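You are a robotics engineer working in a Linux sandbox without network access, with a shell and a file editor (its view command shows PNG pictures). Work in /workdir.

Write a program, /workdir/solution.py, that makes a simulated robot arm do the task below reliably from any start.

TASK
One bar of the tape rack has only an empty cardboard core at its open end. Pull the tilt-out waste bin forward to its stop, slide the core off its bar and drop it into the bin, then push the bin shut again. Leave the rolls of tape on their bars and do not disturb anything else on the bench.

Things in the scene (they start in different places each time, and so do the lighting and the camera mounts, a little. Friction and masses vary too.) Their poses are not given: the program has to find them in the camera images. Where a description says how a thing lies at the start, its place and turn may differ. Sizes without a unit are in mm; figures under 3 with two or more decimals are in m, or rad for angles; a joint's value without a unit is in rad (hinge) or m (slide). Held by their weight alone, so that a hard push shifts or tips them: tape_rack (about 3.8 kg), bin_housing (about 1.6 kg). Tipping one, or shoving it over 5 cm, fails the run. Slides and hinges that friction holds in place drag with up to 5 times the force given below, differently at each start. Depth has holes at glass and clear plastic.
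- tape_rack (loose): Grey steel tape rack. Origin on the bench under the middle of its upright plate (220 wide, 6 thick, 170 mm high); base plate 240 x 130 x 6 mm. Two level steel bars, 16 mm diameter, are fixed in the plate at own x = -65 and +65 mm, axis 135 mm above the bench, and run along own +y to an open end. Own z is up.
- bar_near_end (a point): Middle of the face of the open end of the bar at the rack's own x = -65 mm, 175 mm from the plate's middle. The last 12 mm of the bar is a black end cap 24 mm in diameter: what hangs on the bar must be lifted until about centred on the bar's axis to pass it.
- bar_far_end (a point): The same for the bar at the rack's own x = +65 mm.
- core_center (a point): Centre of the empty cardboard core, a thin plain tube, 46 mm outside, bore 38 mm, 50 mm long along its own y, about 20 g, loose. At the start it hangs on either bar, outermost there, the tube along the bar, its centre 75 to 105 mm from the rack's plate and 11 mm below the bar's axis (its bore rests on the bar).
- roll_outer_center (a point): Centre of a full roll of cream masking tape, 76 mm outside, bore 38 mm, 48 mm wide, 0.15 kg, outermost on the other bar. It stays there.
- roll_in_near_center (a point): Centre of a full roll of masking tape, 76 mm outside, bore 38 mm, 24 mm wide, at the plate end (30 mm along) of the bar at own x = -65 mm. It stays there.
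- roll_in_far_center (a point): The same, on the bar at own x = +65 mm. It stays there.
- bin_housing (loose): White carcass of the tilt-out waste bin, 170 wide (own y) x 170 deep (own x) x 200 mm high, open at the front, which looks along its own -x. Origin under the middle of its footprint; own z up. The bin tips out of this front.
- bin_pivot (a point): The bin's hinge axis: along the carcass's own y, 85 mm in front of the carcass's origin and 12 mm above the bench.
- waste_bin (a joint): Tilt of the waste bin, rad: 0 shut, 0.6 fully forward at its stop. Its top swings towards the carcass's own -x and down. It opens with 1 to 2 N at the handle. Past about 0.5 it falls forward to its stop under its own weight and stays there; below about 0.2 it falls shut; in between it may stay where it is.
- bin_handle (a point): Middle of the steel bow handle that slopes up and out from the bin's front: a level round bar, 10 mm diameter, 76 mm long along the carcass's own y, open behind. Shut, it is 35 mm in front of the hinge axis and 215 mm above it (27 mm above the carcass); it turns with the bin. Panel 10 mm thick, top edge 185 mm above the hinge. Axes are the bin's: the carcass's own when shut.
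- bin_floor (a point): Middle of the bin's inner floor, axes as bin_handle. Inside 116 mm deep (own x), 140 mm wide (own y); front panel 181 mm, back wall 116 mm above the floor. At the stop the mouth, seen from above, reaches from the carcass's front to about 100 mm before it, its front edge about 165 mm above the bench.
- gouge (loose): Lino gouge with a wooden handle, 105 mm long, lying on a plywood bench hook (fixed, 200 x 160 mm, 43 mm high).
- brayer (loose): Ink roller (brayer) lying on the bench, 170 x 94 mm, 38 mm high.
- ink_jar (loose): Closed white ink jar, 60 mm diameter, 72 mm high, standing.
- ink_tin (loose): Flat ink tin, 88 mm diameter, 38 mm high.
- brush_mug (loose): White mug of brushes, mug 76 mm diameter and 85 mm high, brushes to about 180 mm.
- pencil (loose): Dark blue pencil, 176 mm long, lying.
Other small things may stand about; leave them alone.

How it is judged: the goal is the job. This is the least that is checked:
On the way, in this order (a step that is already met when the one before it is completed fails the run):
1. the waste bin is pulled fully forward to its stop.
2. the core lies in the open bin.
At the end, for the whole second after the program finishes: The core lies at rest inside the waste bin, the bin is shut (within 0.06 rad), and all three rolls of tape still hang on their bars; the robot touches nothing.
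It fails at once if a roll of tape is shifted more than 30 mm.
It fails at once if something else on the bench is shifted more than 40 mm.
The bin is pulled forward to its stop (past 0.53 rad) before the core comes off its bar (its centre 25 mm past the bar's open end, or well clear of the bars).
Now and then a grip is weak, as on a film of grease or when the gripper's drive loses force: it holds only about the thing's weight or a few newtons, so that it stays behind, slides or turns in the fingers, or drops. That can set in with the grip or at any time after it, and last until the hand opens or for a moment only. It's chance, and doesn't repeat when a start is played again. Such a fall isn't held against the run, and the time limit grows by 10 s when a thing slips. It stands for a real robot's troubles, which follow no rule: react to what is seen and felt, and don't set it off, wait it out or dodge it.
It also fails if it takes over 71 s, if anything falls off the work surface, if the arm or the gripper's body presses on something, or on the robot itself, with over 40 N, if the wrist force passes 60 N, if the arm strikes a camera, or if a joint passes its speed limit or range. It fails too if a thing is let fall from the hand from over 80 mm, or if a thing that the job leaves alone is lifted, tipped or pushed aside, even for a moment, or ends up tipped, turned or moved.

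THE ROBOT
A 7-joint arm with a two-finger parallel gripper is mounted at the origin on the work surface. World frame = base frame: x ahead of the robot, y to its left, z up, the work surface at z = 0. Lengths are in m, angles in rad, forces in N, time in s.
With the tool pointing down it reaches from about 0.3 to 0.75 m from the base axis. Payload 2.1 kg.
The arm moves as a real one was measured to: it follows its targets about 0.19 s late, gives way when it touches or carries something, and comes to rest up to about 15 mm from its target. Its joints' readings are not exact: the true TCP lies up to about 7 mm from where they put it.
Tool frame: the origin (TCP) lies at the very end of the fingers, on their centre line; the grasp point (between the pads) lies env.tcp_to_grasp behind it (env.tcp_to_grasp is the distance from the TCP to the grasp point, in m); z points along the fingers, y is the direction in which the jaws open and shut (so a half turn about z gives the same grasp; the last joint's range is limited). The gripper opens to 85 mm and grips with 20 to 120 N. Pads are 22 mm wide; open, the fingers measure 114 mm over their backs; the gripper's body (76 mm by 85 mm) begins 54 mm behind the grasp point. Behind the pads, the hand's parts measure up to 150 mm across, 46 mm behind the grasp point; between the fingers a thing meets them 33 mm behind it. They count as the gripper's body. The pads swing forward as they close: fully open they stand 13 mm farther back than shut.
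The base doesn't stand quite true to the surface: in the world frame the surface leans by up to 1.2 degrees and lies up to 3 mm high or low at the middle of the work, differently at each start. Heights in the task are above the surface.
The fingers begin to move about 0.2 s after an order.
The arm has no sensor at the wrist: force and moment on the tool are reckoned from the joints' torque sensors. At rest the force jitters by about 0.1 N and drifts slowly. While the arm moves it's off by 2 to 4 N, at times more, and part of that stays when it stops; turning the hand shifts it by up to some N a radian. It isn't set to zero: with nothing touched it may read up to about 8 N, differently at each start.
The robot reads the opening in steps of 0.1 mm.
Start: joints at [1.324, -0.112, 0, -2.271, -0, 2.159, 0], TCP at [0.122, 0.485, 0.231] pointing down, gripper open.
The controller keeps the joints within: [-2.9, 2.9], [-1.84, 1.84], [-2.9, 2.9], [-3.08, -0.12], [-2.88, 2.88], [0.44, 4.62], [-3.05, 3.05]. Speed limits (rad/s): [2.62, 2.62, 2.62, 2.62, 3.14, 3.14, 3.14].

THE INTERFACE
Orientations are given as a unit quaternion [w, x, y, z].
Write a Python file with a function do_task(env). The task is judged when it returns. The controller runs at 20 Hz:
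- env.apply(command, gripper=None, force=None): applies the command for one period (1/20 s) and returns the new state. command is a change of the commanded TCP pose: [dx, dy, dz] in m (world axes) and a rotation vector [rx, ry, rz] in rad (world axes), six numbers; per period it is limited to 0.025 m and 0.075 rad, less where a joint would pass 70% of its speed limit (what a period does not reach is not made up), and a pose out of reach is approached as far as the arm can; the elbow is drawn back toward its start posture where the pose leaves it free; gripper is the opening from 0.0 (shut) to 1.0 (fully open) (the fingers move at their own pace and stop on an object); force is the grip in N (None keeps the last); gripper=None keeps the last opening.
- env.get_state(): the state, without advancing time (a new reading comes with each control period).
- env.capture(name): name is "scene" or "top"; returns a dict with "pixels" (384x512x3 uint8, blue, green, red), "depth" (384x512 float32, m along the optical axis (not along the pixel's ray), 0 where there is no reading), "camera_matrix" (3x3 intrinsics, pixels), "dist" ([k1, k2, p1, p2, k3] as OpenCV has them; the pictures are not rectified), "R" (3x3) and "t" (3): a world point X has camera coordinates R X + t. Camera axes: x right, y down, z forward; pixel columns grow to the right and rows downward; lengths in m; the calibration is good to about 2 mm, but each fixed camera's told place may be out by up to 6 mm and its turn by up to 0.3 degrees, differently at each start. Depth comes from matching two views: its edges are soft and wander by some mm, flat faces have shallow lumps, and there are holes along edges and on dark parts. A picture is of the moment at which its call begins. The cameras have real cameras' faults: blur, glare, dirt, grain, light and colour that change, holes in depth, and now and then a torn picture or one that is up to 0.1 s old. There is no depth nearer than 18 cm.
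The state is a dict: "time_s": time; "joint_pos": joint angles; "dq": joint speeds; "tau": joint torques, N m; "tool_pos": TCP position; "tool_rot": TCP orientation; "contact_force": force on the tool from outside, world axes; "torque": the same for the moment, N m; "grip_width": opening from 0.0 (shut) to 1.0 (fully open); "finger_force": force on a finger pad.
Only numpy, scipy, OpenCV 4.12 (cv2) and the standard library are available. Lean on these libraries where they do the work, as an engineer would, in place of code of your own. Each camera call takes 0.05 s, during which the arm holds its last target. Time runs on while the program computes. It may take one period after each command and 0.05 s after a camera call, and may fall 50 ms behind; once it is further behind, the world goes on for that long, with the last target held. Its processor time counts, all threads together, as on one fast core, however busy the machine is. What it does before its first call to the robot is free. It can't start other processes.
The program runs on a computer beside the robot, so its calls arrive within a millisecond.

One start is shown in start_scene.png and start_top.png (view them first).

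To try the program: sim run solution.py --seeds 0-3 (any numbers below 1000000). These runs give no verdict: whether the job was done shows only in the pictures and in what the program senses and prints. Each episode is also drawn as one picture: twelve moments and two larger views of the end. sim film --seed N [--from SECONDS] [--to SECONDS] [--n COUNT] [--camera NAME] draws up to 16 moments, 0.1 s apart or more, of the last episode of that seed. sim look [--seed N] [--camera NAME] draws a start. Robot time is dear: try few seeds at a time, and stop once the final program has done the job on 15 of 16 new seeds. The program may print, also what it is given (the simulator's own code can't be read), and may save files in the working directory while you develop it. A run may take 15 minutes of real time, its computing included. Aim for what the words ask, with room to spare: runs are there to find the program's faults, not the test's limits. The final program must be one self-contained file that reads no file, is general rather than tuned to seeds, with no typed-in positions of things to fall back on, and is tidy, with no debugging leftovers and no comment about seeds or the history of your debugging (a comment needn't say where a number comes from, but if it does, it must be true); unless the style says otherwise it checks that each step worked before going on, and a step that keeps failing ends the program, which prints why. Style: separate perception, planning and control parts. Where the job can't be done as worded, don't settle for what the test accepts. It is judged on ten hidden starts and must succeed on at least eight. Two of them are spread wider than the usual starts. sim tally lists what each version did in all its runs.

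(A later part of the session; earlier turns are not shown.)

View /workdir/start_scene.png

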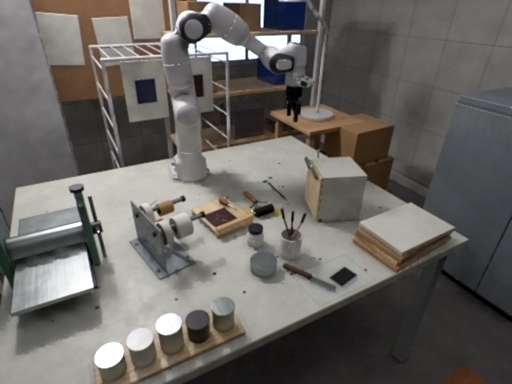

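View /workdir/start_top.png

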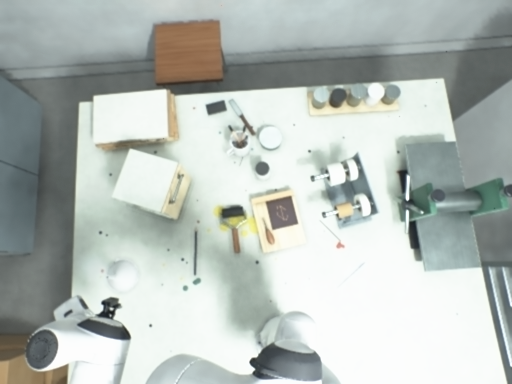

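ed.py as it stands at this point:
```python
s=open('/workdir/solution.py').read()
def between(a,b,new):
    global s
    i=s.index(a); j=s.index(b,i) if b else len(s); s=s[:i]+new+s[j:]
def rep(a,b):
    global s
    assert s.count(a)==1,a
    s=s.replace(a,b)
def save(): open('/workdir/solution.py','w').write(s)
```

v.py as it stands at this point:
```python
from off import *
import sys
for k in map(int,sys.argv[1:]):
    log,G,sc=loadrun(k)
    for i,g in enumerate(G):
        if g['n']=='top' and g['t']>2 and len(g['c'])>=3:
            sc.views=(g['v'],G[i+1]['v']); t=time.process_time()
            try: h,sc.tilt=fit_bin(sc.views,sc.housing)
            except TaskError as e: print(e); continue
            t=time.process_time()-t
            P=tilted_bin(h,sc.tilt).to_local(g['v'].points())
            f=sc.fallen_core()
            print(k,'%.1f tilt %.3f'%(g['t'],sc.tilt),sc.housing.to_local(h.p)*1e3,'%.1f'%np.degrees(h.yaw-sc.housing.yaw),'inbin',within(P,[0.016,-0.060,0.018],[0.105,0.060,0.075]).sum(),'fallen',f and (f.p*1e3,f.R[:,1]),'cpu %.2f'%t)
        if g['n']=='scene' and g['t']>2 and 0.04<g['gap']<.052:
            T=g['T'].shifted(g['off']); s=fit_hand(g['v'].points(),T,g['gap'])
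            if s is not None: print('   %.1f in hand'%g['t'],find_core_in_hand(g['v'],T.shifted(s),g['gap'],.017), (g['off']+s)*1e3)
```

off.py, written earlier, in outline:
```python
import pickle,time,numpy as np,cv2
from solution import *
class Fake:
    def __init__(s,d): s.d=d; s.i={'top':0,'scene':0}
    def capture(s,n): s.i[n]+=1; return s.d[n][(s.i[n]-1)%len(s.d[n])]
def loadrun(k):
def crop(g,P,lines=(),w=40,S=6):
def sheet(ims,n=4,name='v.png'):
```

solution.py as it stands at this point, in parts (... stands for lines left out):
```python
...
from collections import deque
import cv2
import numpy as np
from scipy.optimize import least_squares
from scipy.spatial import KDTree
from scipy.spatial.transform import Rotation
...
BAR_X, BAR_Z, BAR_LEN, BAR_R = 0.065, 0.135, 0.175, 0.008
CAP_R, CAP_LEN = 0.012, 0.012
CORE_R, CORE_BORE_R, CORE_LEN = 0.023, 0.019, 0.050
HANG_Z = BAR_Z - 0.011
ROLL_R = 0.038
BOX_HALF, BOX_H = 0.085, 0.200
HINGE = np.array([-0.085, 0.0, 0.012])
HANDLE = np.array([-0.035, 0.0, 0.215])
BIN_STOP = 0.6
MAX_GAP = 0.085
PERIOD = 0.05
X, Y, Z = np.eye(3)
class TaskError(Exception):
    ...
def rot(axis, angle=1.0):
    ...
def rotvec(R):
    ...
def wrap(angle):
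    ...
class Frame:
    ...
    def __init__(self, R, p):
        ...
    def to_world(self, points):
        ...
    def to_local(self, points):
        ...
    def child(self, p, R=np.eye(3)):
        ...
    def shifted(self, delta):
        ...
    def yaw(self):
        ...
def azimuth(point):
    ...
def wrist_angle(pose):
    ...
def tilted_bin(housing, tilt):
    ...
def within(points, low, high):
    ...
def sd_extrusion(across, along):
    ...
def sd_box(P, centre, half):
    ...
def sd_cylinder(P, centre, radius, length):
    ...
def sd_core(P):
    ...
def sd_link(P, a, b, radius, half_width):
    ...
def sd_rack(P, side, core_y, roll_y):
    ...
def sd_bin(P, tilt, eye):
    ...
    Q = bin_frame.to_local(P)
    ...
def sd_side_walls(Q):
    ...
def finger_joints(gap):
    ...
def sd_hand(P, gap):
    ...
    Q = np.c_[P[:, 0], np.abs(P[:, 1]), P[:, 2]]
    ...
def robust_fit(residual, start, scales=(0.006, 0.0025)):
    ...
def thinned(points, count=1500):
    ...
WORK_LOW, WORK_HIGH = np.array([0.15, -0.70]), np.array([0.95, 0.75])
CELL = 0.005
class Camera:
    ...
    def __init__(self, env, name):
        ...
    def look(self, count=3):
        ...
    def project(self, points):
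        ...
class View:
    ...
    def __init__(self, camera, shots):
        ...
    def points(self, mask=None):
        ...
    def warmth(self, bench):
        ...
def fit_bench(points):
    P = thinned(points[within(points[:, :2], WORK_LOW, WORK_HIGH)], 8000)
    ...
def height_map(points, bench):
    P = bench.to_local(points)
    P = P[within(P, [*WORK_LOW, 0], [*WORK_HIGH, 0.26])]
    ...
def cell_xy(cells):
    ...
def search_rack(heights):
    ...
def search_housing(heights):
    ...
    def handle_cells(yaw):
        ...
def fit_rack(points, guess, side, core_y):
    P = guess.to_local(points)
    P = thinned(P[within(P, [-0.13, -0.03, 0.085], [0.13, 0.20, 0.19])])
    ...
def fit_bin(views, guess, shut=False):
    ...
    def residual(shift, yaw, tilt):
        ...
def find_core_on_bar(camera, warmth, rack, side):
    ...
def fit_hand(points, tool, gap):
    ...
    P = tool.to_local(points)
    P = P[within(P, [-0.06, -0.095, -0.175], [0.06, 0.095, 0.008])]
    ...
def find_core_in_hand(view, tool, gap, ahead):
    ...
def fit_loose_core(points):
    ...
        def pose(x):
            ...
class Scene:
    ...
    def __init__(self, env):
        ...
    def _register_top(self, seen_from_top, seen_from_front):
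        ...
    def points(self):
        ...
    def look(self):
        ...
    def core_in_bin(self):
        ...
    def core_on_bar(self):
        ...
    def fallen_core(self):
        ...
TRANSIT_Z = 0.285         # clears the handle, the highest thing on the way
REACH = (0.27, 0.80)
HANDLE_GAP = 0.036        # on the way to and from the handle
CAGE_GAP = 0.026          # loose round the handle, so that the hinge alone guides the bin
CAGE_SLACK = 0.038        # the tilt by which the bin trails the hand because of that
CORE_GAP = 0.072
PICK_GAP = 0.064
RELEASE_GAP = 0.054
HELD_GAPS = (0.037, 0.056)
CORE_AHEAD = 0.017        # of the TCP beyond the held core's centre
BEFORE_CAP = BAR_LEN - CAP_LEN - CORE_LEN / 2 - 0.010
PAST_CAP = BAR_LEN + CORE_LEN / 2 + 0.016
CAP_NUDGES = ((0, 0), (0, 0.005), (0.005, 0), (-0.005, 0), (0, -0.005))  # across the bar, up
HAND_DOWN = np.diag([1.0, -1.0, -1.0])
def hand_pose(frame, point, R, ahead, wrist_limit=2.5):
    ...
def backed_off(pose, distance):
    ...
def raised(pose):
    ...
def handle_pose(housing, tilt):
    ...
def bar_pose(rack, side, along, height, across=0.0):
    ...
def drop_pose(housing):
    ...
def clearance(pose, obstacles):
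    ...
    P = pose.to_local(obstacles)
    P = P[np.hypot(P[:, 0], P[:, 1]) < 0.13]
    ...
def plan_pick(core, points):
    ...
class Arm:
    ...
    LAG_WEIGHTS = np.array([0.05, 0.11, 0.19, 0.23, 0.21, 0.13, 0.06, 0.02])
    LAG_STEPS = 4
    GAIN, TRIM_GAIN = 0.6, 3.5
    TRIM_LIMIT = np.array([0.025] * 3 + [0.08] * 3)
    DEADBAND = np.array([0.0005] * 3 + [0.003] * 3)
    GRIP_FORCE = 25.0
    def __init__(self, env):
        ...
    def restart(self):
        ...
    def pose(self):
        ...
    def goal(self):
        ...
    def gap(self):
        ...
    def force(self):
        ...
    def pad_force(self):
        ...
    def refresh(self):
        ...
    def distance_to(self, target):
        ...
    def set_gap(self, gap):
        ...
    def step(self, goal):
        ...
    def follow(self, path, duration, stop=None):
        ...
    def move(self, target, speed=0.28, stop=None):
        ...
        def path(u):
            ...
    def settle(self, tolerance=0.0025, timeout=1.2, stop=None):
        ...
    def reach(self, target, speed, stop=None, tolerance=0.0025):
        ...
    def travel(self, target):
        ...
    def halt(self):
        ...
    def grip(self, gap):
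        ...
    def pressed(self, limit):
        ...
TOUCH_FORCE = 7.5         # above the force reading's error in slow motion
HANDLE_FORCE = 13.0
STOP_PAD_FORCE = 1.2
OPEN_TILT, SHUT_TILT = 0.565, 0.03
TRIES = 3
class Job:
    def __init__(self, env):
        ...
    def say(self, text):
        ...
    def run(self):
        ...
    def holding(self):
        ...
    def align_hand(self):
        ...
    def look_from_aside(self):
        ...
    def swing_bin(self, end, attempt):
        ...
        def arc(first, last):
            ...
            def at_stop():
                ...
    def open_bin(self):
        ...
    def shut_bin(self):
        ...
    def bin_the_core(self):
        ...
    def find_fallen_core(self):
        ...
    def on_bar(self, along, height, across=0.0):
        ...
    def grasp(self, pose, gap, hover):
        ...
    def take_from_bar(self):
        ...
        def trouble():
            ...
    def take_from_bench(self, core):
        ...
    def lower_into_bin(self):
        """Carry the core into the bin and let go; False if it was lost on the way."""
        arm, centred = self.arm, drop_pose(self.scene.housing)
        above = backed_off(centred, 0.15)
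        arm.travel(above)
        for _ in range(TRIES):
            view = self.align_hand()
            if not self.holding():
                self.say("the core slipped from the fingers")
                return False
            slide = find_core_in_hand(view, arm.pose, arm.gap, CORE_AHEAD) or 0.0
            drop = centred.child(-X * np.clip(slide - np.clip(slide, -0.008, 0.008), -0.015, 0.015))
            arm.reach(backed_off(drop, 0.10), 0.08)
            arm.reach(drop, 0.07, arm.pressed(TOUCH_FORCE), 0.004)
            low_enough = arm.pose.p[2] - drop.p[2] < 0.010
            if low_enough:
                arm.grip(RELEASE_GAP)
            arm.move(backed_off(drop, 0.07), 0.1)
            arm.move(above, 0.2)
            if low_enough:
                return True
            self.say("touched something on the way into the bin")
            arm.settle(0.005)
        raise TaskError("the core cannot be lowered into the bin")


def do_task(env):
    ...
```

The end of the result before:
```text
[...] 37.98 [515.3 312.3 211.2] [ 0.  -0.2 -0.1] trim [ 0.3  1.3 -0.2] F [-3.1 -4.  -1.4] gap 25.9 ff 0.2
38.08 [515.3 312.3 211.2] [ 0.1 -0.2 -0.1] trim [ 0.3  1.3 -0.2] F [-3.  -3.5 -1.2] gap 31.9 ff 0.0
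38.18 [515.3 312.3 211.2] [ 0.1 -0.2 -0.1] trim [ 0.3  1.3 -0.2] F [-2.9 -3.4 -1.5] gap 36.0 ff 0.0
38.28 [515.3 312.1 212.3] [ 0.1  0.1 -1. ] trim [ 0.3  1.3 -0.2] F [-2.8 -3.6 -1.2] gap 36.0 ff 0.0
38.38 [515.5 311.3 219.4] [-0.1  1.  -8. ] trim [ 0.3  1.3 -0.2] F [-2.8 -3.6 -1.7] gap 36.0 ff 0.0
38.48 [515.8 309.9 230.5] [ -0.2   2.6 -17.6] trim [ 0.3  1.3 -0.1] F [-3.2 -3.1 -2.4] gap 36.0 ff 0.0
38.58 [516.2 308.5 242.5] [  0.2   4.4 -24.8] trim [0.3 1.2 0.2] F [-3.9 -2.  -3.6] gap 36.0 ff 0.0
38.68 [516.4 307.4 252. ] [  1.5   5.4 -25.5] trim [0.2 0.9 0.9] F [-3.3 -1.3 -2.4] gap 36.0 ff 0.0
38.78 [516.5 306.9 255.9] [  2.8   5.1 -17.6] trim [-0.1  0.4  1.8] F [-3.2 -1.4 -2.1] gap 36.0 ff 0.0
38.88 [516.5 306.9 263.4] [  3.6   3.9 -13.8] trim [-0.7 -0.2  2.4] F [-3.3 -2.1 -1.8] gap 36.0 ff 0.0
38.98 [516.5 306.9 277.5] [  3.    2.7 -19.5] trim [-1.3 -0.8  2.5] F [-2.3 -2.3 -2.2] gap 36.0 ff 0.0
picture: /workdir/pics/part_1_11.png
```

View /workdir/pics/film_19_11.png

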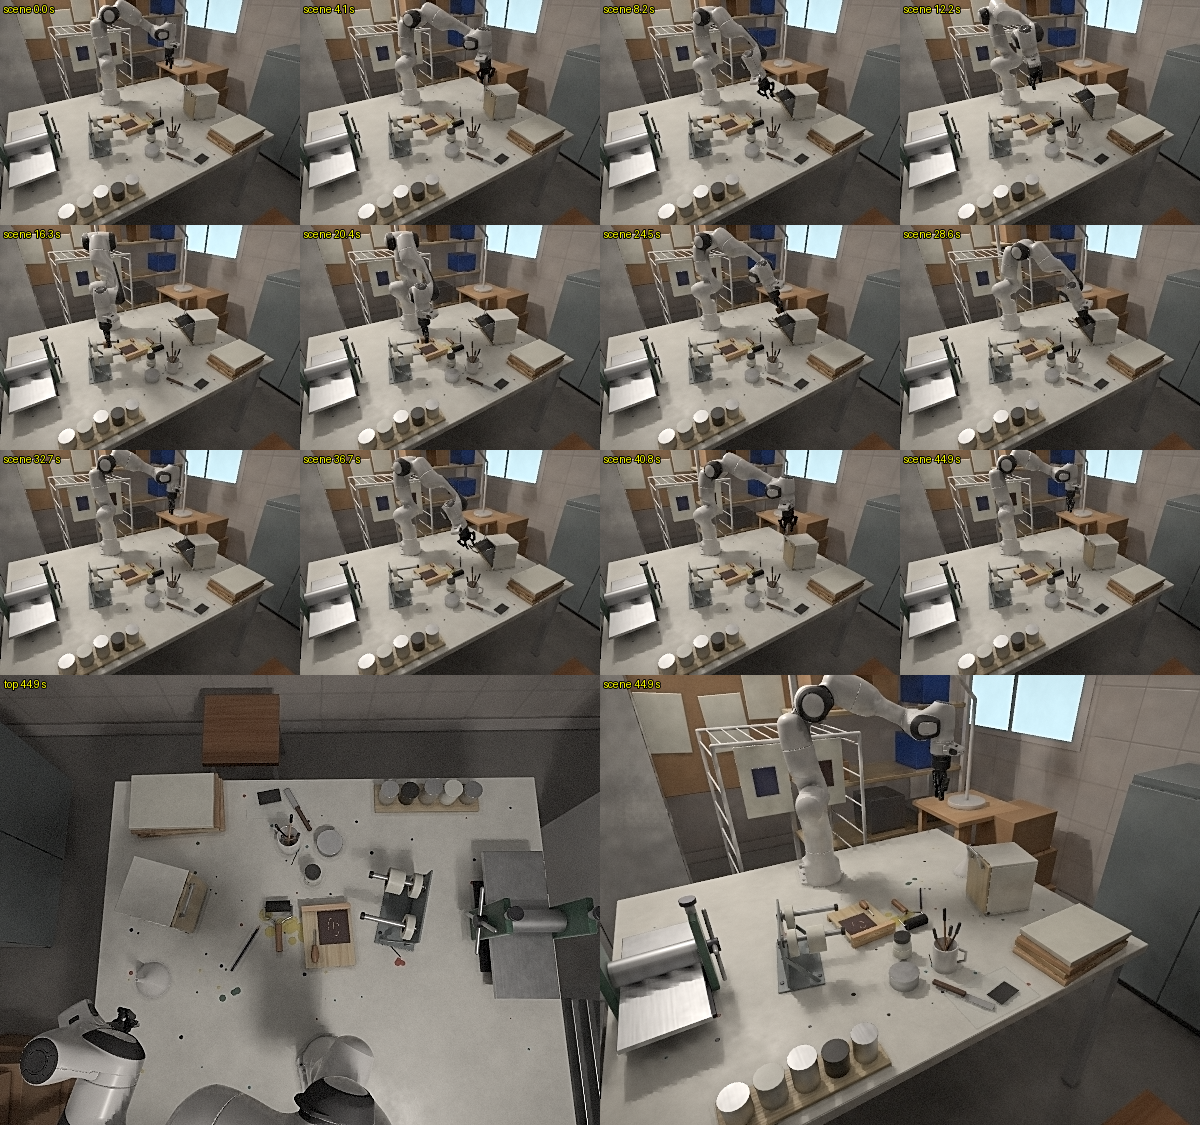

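```bash
cd /workdir; export OMP_NUM_THREADS=1 OPENBLAS_NUM_THREADS=1
python3 - <<'EOF'
from ed import *
rep("arm.move(backed_off(drop, 0.07), 0.1)","arm.move(backed_off(drop, 0.06), 0.06)")
save()
EOF
cat > inj.py <<'E'

_apply=_Rec.apply; _n=[0,None]
def _ap(s,c,gripper=None,force=None):
    j=_J[0]; a=j.arm
    if _n[0]==0 and gripper==0 and j.holding():
        L=j.scene.rack.to_local(a.pose.p); f=abs(s.log[0][0]['contact_force'][0]*1000)%1
        if (MODE=='drop' and L[1]>0.2 and a.pose.p[2]>0.27 and a.pose.p[1]>-0.05+0.2*f) or (MODE=='low' and L[1]>0.207) or (MODE=='stay' and L[1]>0.12): _n[0]=1; print('inject',a.state['time_s'],a.pose.p)
    if 0<_n[0]<(8 if MODE!='stay' else 36): _n[0]+=1; gripper=0.62
    return _apply(s,c,gripper,force)
_Rec.apply=_ap
if MODE=='cap':
    _ob=Job.on_bar
    Job.on_bar=lambda self,along,h,across=0.0:_ob(self,along,h-(0.009 if h>0.128 else 0),across)
E
cat > inj.sh <<'E'
(cat solution.py rec.py; echo "MODE='$1'"; cat inj.py) > dev_inj.py; sim run dev_inj.py --seeds $2
E
sh inj.sh drop 20; sh inj.sh stay 21; sh inj.sh cap 22
```

```text
seed 20: ran (40.23 s, 0.83 s of it while the program computed)
  peaks (forces smoothed over 0.04 s; joint_speed as a share of its limit): {'wrist_N': 3.13, 'joint_speed': 0.4}
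  printed:
    [ 14.1 s] bin pulled to 0.59 rad
    inject 22.0667 [0.55293005 0.05737086 0.28377463]
    [ 23.5 s] the core slipped from the fingers
    [ 26.2 s] the core lies in the bin
    [ 38.5 s] bin pushed to -0.00 rad
    [ 38.5 s] done: the core is in the bin and the bin is shut
    rec 4
seed 20 drawn, picture: /workdir/pics/film_20_20.png
1 run
seed 21: ran (60.88 s, 0.98 s of it while the program computed)
  peaks (forces smoothed over 0.04 s; joint_speed as a share of its limit): {'wrist_N': 3.47, 'joint_speed': 0.37}
  printed:
    [ 15.2 s] bin pulled to 0.60 rad
    inject 18.65 [ 0.55914349 -0.12799856  0.12037507]
    [ 20.8 s] the core slipped from the fingers
    [ 25.6 s] the core is still on its bar
    [ 46.5 s] the core lies in the bin
    [ 59.1 s] bin pushed to -0.00 rad
    [ 59.1 s] done: the core is in the bin and the bin is shut
    rec 5
seed 21 drawn, picture: /workdir/pics/film_21_21.png
1 run
seed 22: stopped at 71.00 s: out of time (71.0 s, 0.9 s of it while the program computed)
  peaks (forces smoothed over 0.04 s; joint_speed as a share of its limit): {'wrist_N': 8.07, 'joint_speed': 0.38}
  printed:
    [ 14.3 s] bin pulled to 0.61 rad
    [ 19.1 s] the core catches on the end cap
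    [ 21.4 s] the core catches on the end cap
    [ 23.2 s] the core catches on the end cap
    [ 25.6 s] the core catches on the end cap
    [ 27.4 s] the core catches on the end cap
    [ 32.9 s] the core is still on its bar
    [ 42.3 s] the core catches on the end cap
    [ 44.5 s] the core catches on the end cap
    [ 46.2 s] the core catches on the end cap
    [ 48.5 s] the core catches on the end cap
    [ 50.6 s] the core catches on the end cap
    [ 56.6 s] the core is still on its bar
    [ 65.8 s] the core catches on the end cap
    rec 6
seed 22 drawn, picture: /workdir/pics/film_22_22.png
1 run
```

View /workdir/pics/film_20_20.png

```bash
cd /workdir; export OMP_NUM_THREADS=1 OPENBLAS_NUM_THREADS=1; python3 v.py 4 5 6; python3 -c "
from off import *
log,G,sc=loadrun(6); trace(log,16.3,23.5,2); print(sc.rack.p,np.degrees(sc.rack.yaw),sc.side,sc.core_y)
ims=[crop(g,sc.rack.to_world([sc.side*.065,.12,.13]),w=30,S=8) for g in G[1:] if g['t']<45 and len(g['c'])>2]
sheet(ims)"; sim film --seed 22 --from 17 --to 27 --n 6
```

View /workdir/v.png

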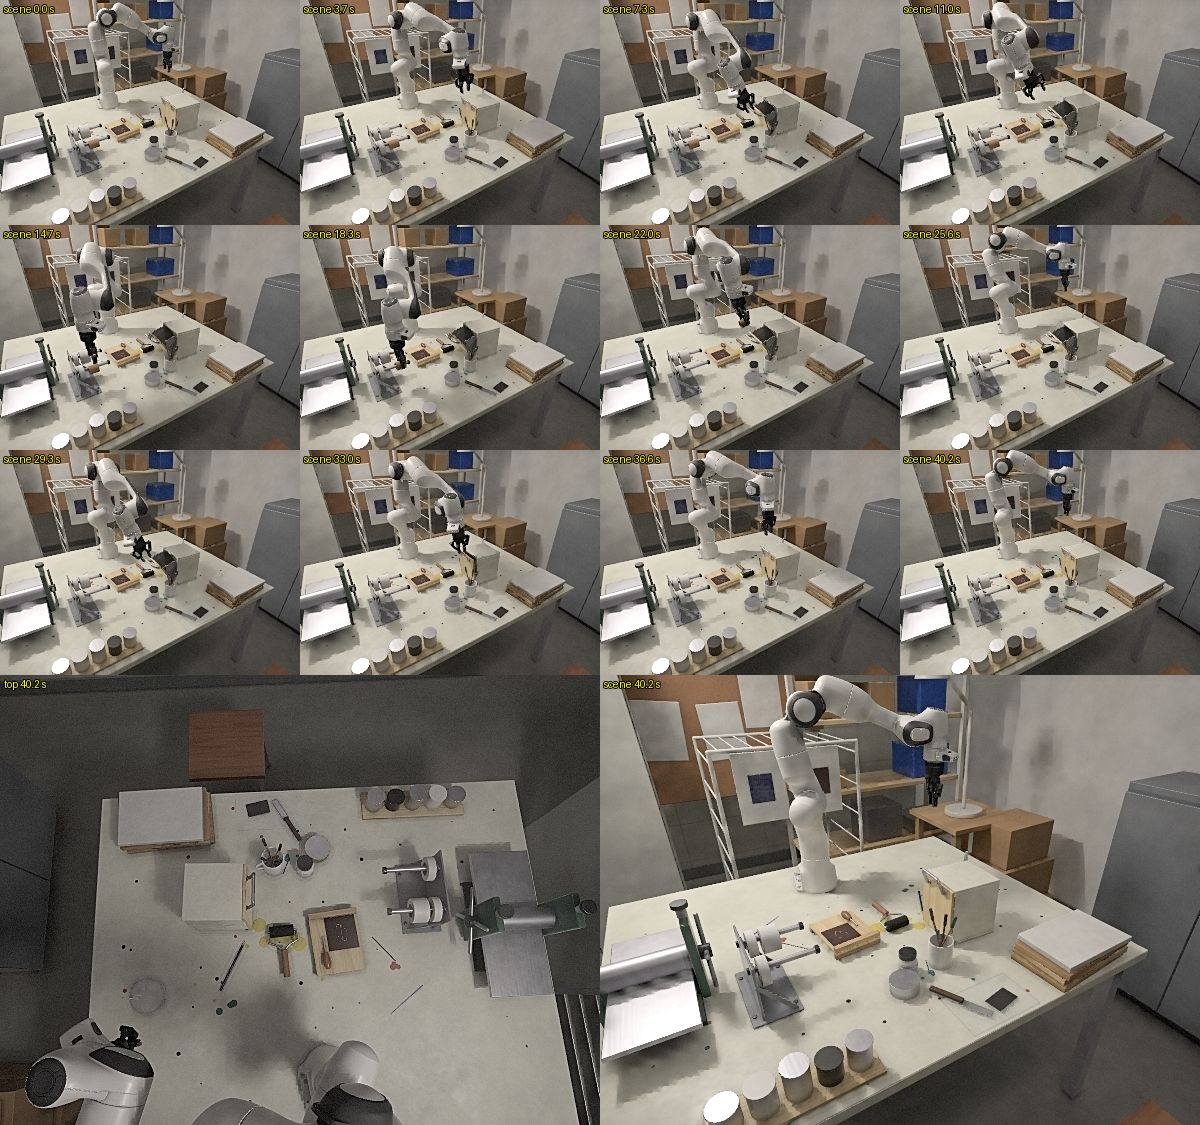

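```text
4 14.1 tilt 0.584 [-3.  -0.5  0.1] 0.4 inbin 19 fallen None cpu 0.07
4 26.2 tilt 0.593 [-0.7 -0.1  0. ] 0.3 inbin 82 fallen None cpu 0.06
4 38.5 tilt -0.023 [-2.9  0.  -0.1] 0.1 inbin 0 fallen None cpu 0.07
5 15.2 tilt 0.601 [-1.1  0.1  0.4] -0.1 inbin 10 fallen None cpu 0.06
5 25.6 tilt 0.605 [-0.4  0.2  0.4] -0.2 inbin 9 fallen (array([ 562. , -112.1,  123.2]), array([-0.2, -0.7,  0.7])) cpu 0.07
   38.2 in hand -6.938893903907228e-18 [-3.7  5.5  3.6]
5 46.5 tilt 0.607 [-0.4  0.2  0.1] 0.1 inbin 130 fallen None cpu 0.05
5 59.1 tilt -0.030 [-4.1  0.5  0.2] -0.6 inbin 0 fallen None cpu 0.07
6 14.3 tilt 0.603 [ 0.1 -0.2 -0.1] 0.5 inbin 19 fallen None cpu 0.06
6 32.9 tilt 0.604 [ 0.2  0.  -0. ] 0.4 inbin 14 fallen (array([ 550. , -208. ,  121.5]), array([-0. , -0.9,  0.4])) cpu 0.06
6 56.6 tilt 0.599 [-0.8  0.4 -0. ] 0.9 inbin 12 fallen (array([ 544.8, -197.3,  125.3]), array([0.1, 1. , 0.3])) cpu 0.06
16.39 [ 551.4 -249.3  106.6] [-0.   0.9  0.4] trim [ 1.7  0.2 -2.5] F [-0.1 -2.2 -2.4] gap 72.0 ff 0.0
16.49 [ 551.4 -249.3  106.6] [0.2 1.  0.5] trim [ 1.7  0.1 -2.5] F [-0.4 -2.2 -2.4] gap 59.1 ff 0.0
16.59 [ 551.4 -249.3  106.6] [0.4 1.  0.5] trim [ 1.7 -0.1 -2.5] F [-0.9 -2.1  1.4] gap 44.2 ff 12.0
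16.69 [ 551.4 -249.3  106.7] [0.8 0.9 0.4] trim [ 1.7 -0.3 -2.5] F [-0.7 -2.2 -2.2] gap 43.9 ff 25.5
16.79 [ 551.5 -249.2  107.6] [ 0.8  0.9 -0.4] trim [ 1.6 -0.4 -2.5] F [-0.8 -2.1 -1.8] gap 43.9 ff 25.6
16.89 [ 551.5 -249.2  108.4] [ 0.8  1.  -1.3] trim [ 1.5 -0.6 -2.5] F [-0.7 -2.1 -1.9] gap 43.9 ff 25.6
16.99 [ 551.5 -248.9  108.6] [ 0.8  0.6 -1.4] trim [ 1.4 -0.7 -2.5] F [-0.8 -2.3 -1.8] gap 43.9 ff 25.6
17.09 [ 551.5 -246.4  108.6] [ 0.8 -1.8 -1.4] trim [ 1.3 -0.9 -2.5] F [-1.1 -2.3 -1.5] gap 43.9 ff 25.6
17.19 [ 551.6 -242.1  108.6] [ 0.9 -5.9 -1.4] trim [ 1.2 -1.  -2.2] F [-1.8 -3.  -1.2] gap 43.9 ff 25.7
17.29 [ 551.6 -236.6  108.5] [  1.3 -10.3  -1.2] trim [ 1.  -1.  -1.9] F [-2.2 -3.9 -1. ] gap 43.9 ff 25.7
17.39 [ 551.7 -230.9  108.5] [  2.4 -13.3  -0.9] trim [ 0.6 -0.6 -1.7] F [-2.  -4.2 -1.2] gap 43.9 ff 25.7
17.49 [ 551.8 -225.4  108.5] [  3.1 -14.   -0.7] trim [ 0.   0.2 -1.6] F [-1.1 -4.1 -1.6] gap 43.9 ff 25.7
17.59 [ 551.8 -221.1  108.4] [  3.  -12.1  -0.7] trim [-0.7  0.9 -1.5] F [-1.4 -4.6 -1. ] gap 43.9 ff 25.7
17.69 [ 551.9 -218.6  108.4] [ 2.6 -8.  -0.9] trim [-1.4  1.5 -1.4] F [-0.5 -4.1 -1.1] gap 43.9 ff 25.7
17.79 [ 551.9 -218.2  108.4] [ 2.  -2.8 -1.1] trim [-2.1  1.6 -1.3] F [-0.3 -3.8 -1.2] gap 43.9 ff 25.6
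17.89 [ 551.9 -218.2  108.4] [ 1.2  0.5 -1.4] trim [-2.5  1.5 -1. ] F [-0.8 -2.8 -1.9] gap 43.9 ff 25.6
17.99 [ 551.9 -218.2  108.4] [ 0.7  1.2 -1.4] trim [-2.7  1.1 -0.7] F [ 0.2 -2.5 -2.3] gap 43.9 ff 25.5
18.09 [ 551.9 -217.7  108.4] [ 0.6  0.7 -1.4] trim [-2.7  0.9 -0.4] F [-0.1 -2.8 -2.3] gap 43.9 ff 25.5
18.19 [ 551.9 -216.2  108.4] [ 0.6 -0.8 -1.4] trim [-2.8  0.6 -0.1] F [ 0.  -2.5 -2.4] gap 43.9 ff 25.5
18.29 [ 551.9 -213.8  108.4] [ 0.5 -3.3 -1.3] trim [-2.8  0.5  0.2] F [-0.  -2.6 -2.6] gap 43.9 ff 25.5
18.39 [ 552.  -210.6  108.4] [ 0.4 -5.9 -1.3] trim [-2.8  0.5  0.5] F [ 0.2 -3.1 -2.4] gap 43.9 ff 25.5
18.49 [ 552.  -206.7  108.4] [ 0.3 -7.9 -1.2] trim [-2.8  0.6  0.8] F [ 0.2 -3.3 -3.2] gap 43.9 ff 25.5
18.59 [ 552.1 -202.2  108.3] [ 0.3 -8.9 -1.2] trim [-2.8  0.9  1. ] F [ 0.6 -3.8 -3.4] gap 43.9 ff 25.5
18.69 [ 552.1 -197.2  108.3] [ 0.3 -9.3 -1.3] trim [-2.8  1.   1.2] F [ 0.1 -3.2 -2.9] gap 43.9 ff 25.5
18.79 [ 552.2 -191.8  108.3] [  0.2 -12.4  -1.1] trim [-2.8  1.   1.5] F [ 0.2 -7.5 -4.1] gap 43.9 ff 25.9
18.89 [ 552.3 -186.1  108.2] [  0.2 -17.9  -1. ] trim [-2.8  1.9  1.7] F [-0.  -8.5 -3.8] gap 43.9 ff 26.0
18.99 [ 552.4 -180.2  108.2] [ -0.7 -22.3  -1. ] trim [-2.8  4.1  1.8] F [-0.4 -9.8 -3.3] gap 43.9 ff 26.0
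19.09 [ 551.9 -195.1  107.6] [-1.7 -3.5 -0.3] trim [-2.8  3.9  1.8] F [-1.2 -9.  -3.7] gap 43.9 ff 26.0
19.19 [ 551.7 -203.   107.5] [-2.2  6.9 -0.1] trim [-2.4  2.3  1.8] F [-0.5 -4.5 -3.6] gap 43.9 ff 26.0
19.29 [ 551.7 -206.6  108.8] [-2.7  9.  -1.5] trim [-1.7  0.4  1.8] F [-0.5 -1.  -3.1] gap 43.9 ff 26.1
19.39 [ 551.8 -211.7  110.8] [-3.3 11.  -2.9] trim [-1.  -1.   1.8] F [-1.2  0.5 -3.7] gap 43.9 ff 26.0
19.49 [ 551.9 -216.2  112.6] [-3.3 10.6 -3.2] trim [-0.1 -1.8  1.8] F [-0.8  0.4 -4.6] gap 43.9 ff 26.0
19.59 [ 551.9 -218.2  113.4] [-2.4  6.4 -1.3] trim [ 0.6 -2.1  1.8] F [-0.5 -0.3 -4.5] gap 43.9 ff 26.0
19.69 [ 551.9 -218.2  113.4] [-1.3  1.   1.2] trim [ 1.1 -2.   1.5] F [-1.2  0.1 -4.3] gap 43.9 ff 26.0
19.79 [ 551.9 -218.2  113.4] [-0.7 -1.9  2.6] trim [ 1.3 -1.6  0.9] F [-1.8  0.1 -4.4] gap 43.9 ff 26.0
19.89 [ 551.9 -218.2  113.4] [-0.9 -2.1  2.4] trim [ 1.3 -1.   0.1] F [-1.6  0.4 -3.8] gap 43.9 ff 26.0
19.99 [ 551.9 -218.2  113.4] [-1.5 -1.8  1.2] trim [ 1.5 -0.4 -0.5] F [-1.6 -1.4 -2.9] gap 43.9 ff 26.0
20.09 [ 551.9 -218.2  113.4] [-1.4 -1.5  0.1] trim [ 1.9  0.  -0.6] F [-2.2 -2.1 -2.8] gap 43.9 ff 26.0
20.19 [ 551.9 -218.1  113.4] [-0.6 -1.6 -0.4] trim [ 2.1  0.4 -0.6] F [-2.2 -2.4 -3.4] gap 43.9 ff 26.0
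20.29 [ 551.9 -217.   113.4] [-0.1 -2.4 -0.5] trim [ 2.1  0.7 -0.6] F [-2.5 -1.9 -3.1] gap 43.9 ff 26.0
20.39 [ 552.  -215.1  113.4] [ 0.1 -3.9 -0.4] trim [ 2.1  0.9 -0.6] F [-2.3 -2.5 -2.8] gap 43.9 ff 26.0
20.49 [ 552.  -212.2  113.4] [ 0.3 -5.6 -0.5] trim [ 2.1  1.2 -0.6] F [-1.7 -2.7 -3.1] gap 43.9 ff 26.0
20.59 [ 552.1 -208.7  113.4] [ 0.8 -7.3 -0.5] trim [ 2.1  1.4 -0.6] F [-1.2 -3.3 -3.6] gap 43.9 ff 26.0
20.69 [ 552.1 -204.5  113.3] [ 1.5 -9.1 -0.6] trim [ 2.   1.7 -0.6] F [-0.8 -3.1 -3.5] gap 43.9 ff 26.0
20.79 [ 552.2 -199.7  113.3] [  2.6 -10.8  -0.6] trim [ 1.6  2.2 -0.5] F [-0.6 -3.8 -4.1] gap 43.9 ff 26.0
20.89 [ 552.2 -194.5  113.3] [  3.7 -12.4  -0.6] trim [ 0.8  2.8 -0.5] F [-1.  -4.  -3.6] gap 43.9 ff 26.0
20.99 [ 552.3 -189.   113.3] [  4.5 -13.4  -1.3] trim [-0.2  3.5 -0.4] F [-0.4 -3.9 -2.7] gap 43.9 ff 26.0
21.09 [ 552.4 -183.2  113.2] [  4.6 -13.2  -2.8] trim [-1.3  4.2 -0.1] F [-0.3 -4.  -2.5] gap 43.9 ff 26.0
21.19 [ 552.5 -177.2  113.2] [  3.9 -16.5  -3.3] trim [-2.4  4.9  0.6] F [ 0.8 -9.3 -3. ] gap 43.9 ff 26.0
21.29 [ 552.5 -171.2  113.2] [  2.4 -20.8  -3.2] trim [-3.3  6.4  1.4] F [  0.2 -10.   -3.4] gap 43.9 ff 25.9
21.39 [ 554.2 -185.1  111. ] [-1.  -3.3 -1.1] trim [-3.2  6.2  1.4] F [-0.9 -8.8 -2.6] gap 43.9 ff 25.9
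21.49 [ 555.  -192.4  109.9] [-2.4  5.7 -0. ] trim [-2.7  4.9  1.4] F [ 0.4 -5.7 -2.5] gap 43.9 ff 26.1
21.59 [ 555.2 -195.1  109.7] [-3.   7.3  0.1] trim [-2.   3.3  1.4] F [-0.3 -1.5 -2.4] gap 43.9 ff 26.0
21.69 [ 555.5 -199.7  109.5] [-3.6  9.7  0.8] trim [-1.2  2.1  1.4] F [-0.2 -0.5 -2.5] gap 43.9 ff 26.0
21.79 [ 555.9 -205.2  109.1] [-3.9 11.6  2.2] trim [-0.3  1.2  1.3] F [-0.3  0.2 -3.4] gap 43.9 ff 26.0
21.89 [ 556.3 -210.6  108.8] [-3.7 12.4  3.5] trim [0.5 0.7 0.9] F [-0.2 -0.1 -3.8] gap 43.9 ff 26.0
21.99 [ 556.6 -215.2  108.5] [-3.1 11.4  3.9] trim [1.1 0.2 0.1] F [-0.4 -0.6 -2.9] gap 43.9 ff 26.0
22.09 [ 556.8 -217.9  108.4] [-2.4  8.4  3.1] trim [ 1.6 -0.1 -0.7] F [-1.  -0.1 -2.4] gap 43.9 ff 26.0
22.19 [ 556.9 -218.3  108.4] [-1.9  3.9  1.4] trim [ 2.  -0.3 -1.2] F [-3.   0.6 -0.5] gap 43.9 ff 26.3
22.29 [ 556.9 -218.3  108.4] [-2.5  1.3  0.5] trim [ 2.5 -0.3 -1.3] F [-2.9  0.5 -0.6] gap 43.9 ff 26.3
22.39 [ 556.9 -218.3  108.4] [-2.2  0.7  0.8] trim [ 3.2 -0.3 -1.4] F [-3.  -0.  -2.2] gap 43.9 ff 26.1
22.49 [ 556.9 -217.8  108.4] [-2.2  0.2  0.8] trim [ 3.8 -0.3 -1.5] F [-3.4  0.3 -1.9] gap 43.9 ff 26.2
22.59 [ 556.9 -216.3  108.3] [-2.3 -1.4  0.8] trim [ 4.4 -0.4 -1.6] F [-3.7  0.1 -1.5] gap 43.9 ff 26.2
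22.69 [ 556.9 -213.8  108.3] [-2.3 -3.8  0.8] trim [ 5.  -0.4 -1.7] F [-3.6  0.3 -1.5] gap 43.9 ff 26.2
22.79 [ 557.  -210.6  108.3] [-2.3 -6.9  0.8] trim [ 5.6 -0.3 -1.7] F [-3.9 -0.4 -1.6] gap 43.9 ff 26.2
22.89 [ 557.  -206.7  108.3] [ -2.3 -10.5   0.8] trim [ 6.2  0.3 -1.8] F [-4.8 -1.7 -0.6] gap 43.9 ff 26.3
22.99 [ 557.1 -202.2  108.3] [ -2.2 -13.9   0.7] trim [ 6.7  1.5 -1.9] F [-6.  -3.7  1. ] gap 43.9 ff 26.5
23.09 [ 557.1 -197.3  108.2] [ -2.  -16.6   0.6] trim [ 7.2  3.3 -1.9] F [-6.  -5.3  1.4] gap 43.9 ff 26.6
23.19 [ 556.5 -203.2  108.5] [ 0.4 -5.9  0.3] trim [ 7.4  4.4 -2. ] F [-7.3 -5.8  0.9] gap 43.9 ff 26.5
23.29 [ 555.2 -212.3  108.8] [3.7 8.3 0.1] trim [ 7.   3.1 -2. ] F [-5.3 -3.3  0.2] gap 43.9 ff 26.4
23.39 [ 551.4 -215.   108.6] [7.1 9.7 0.2] trim [ 6.1  0.5 -2. ] F [-1.6 -1.3 -2.9] gap 43.9 ff 26.0
23.49 [ 547.5 -217.7  108.5] [9.  7.4 0.3] trim [ 5.3 -1.3 -2. ] F [-0.9  0.3 -3.4] gap 43.9 ff 26.0
[ 0.5 -0.3  0. ] -0.7372534478417331 1 0.09700000000000003
picture: /workdir/pics/part_2_22.png
```

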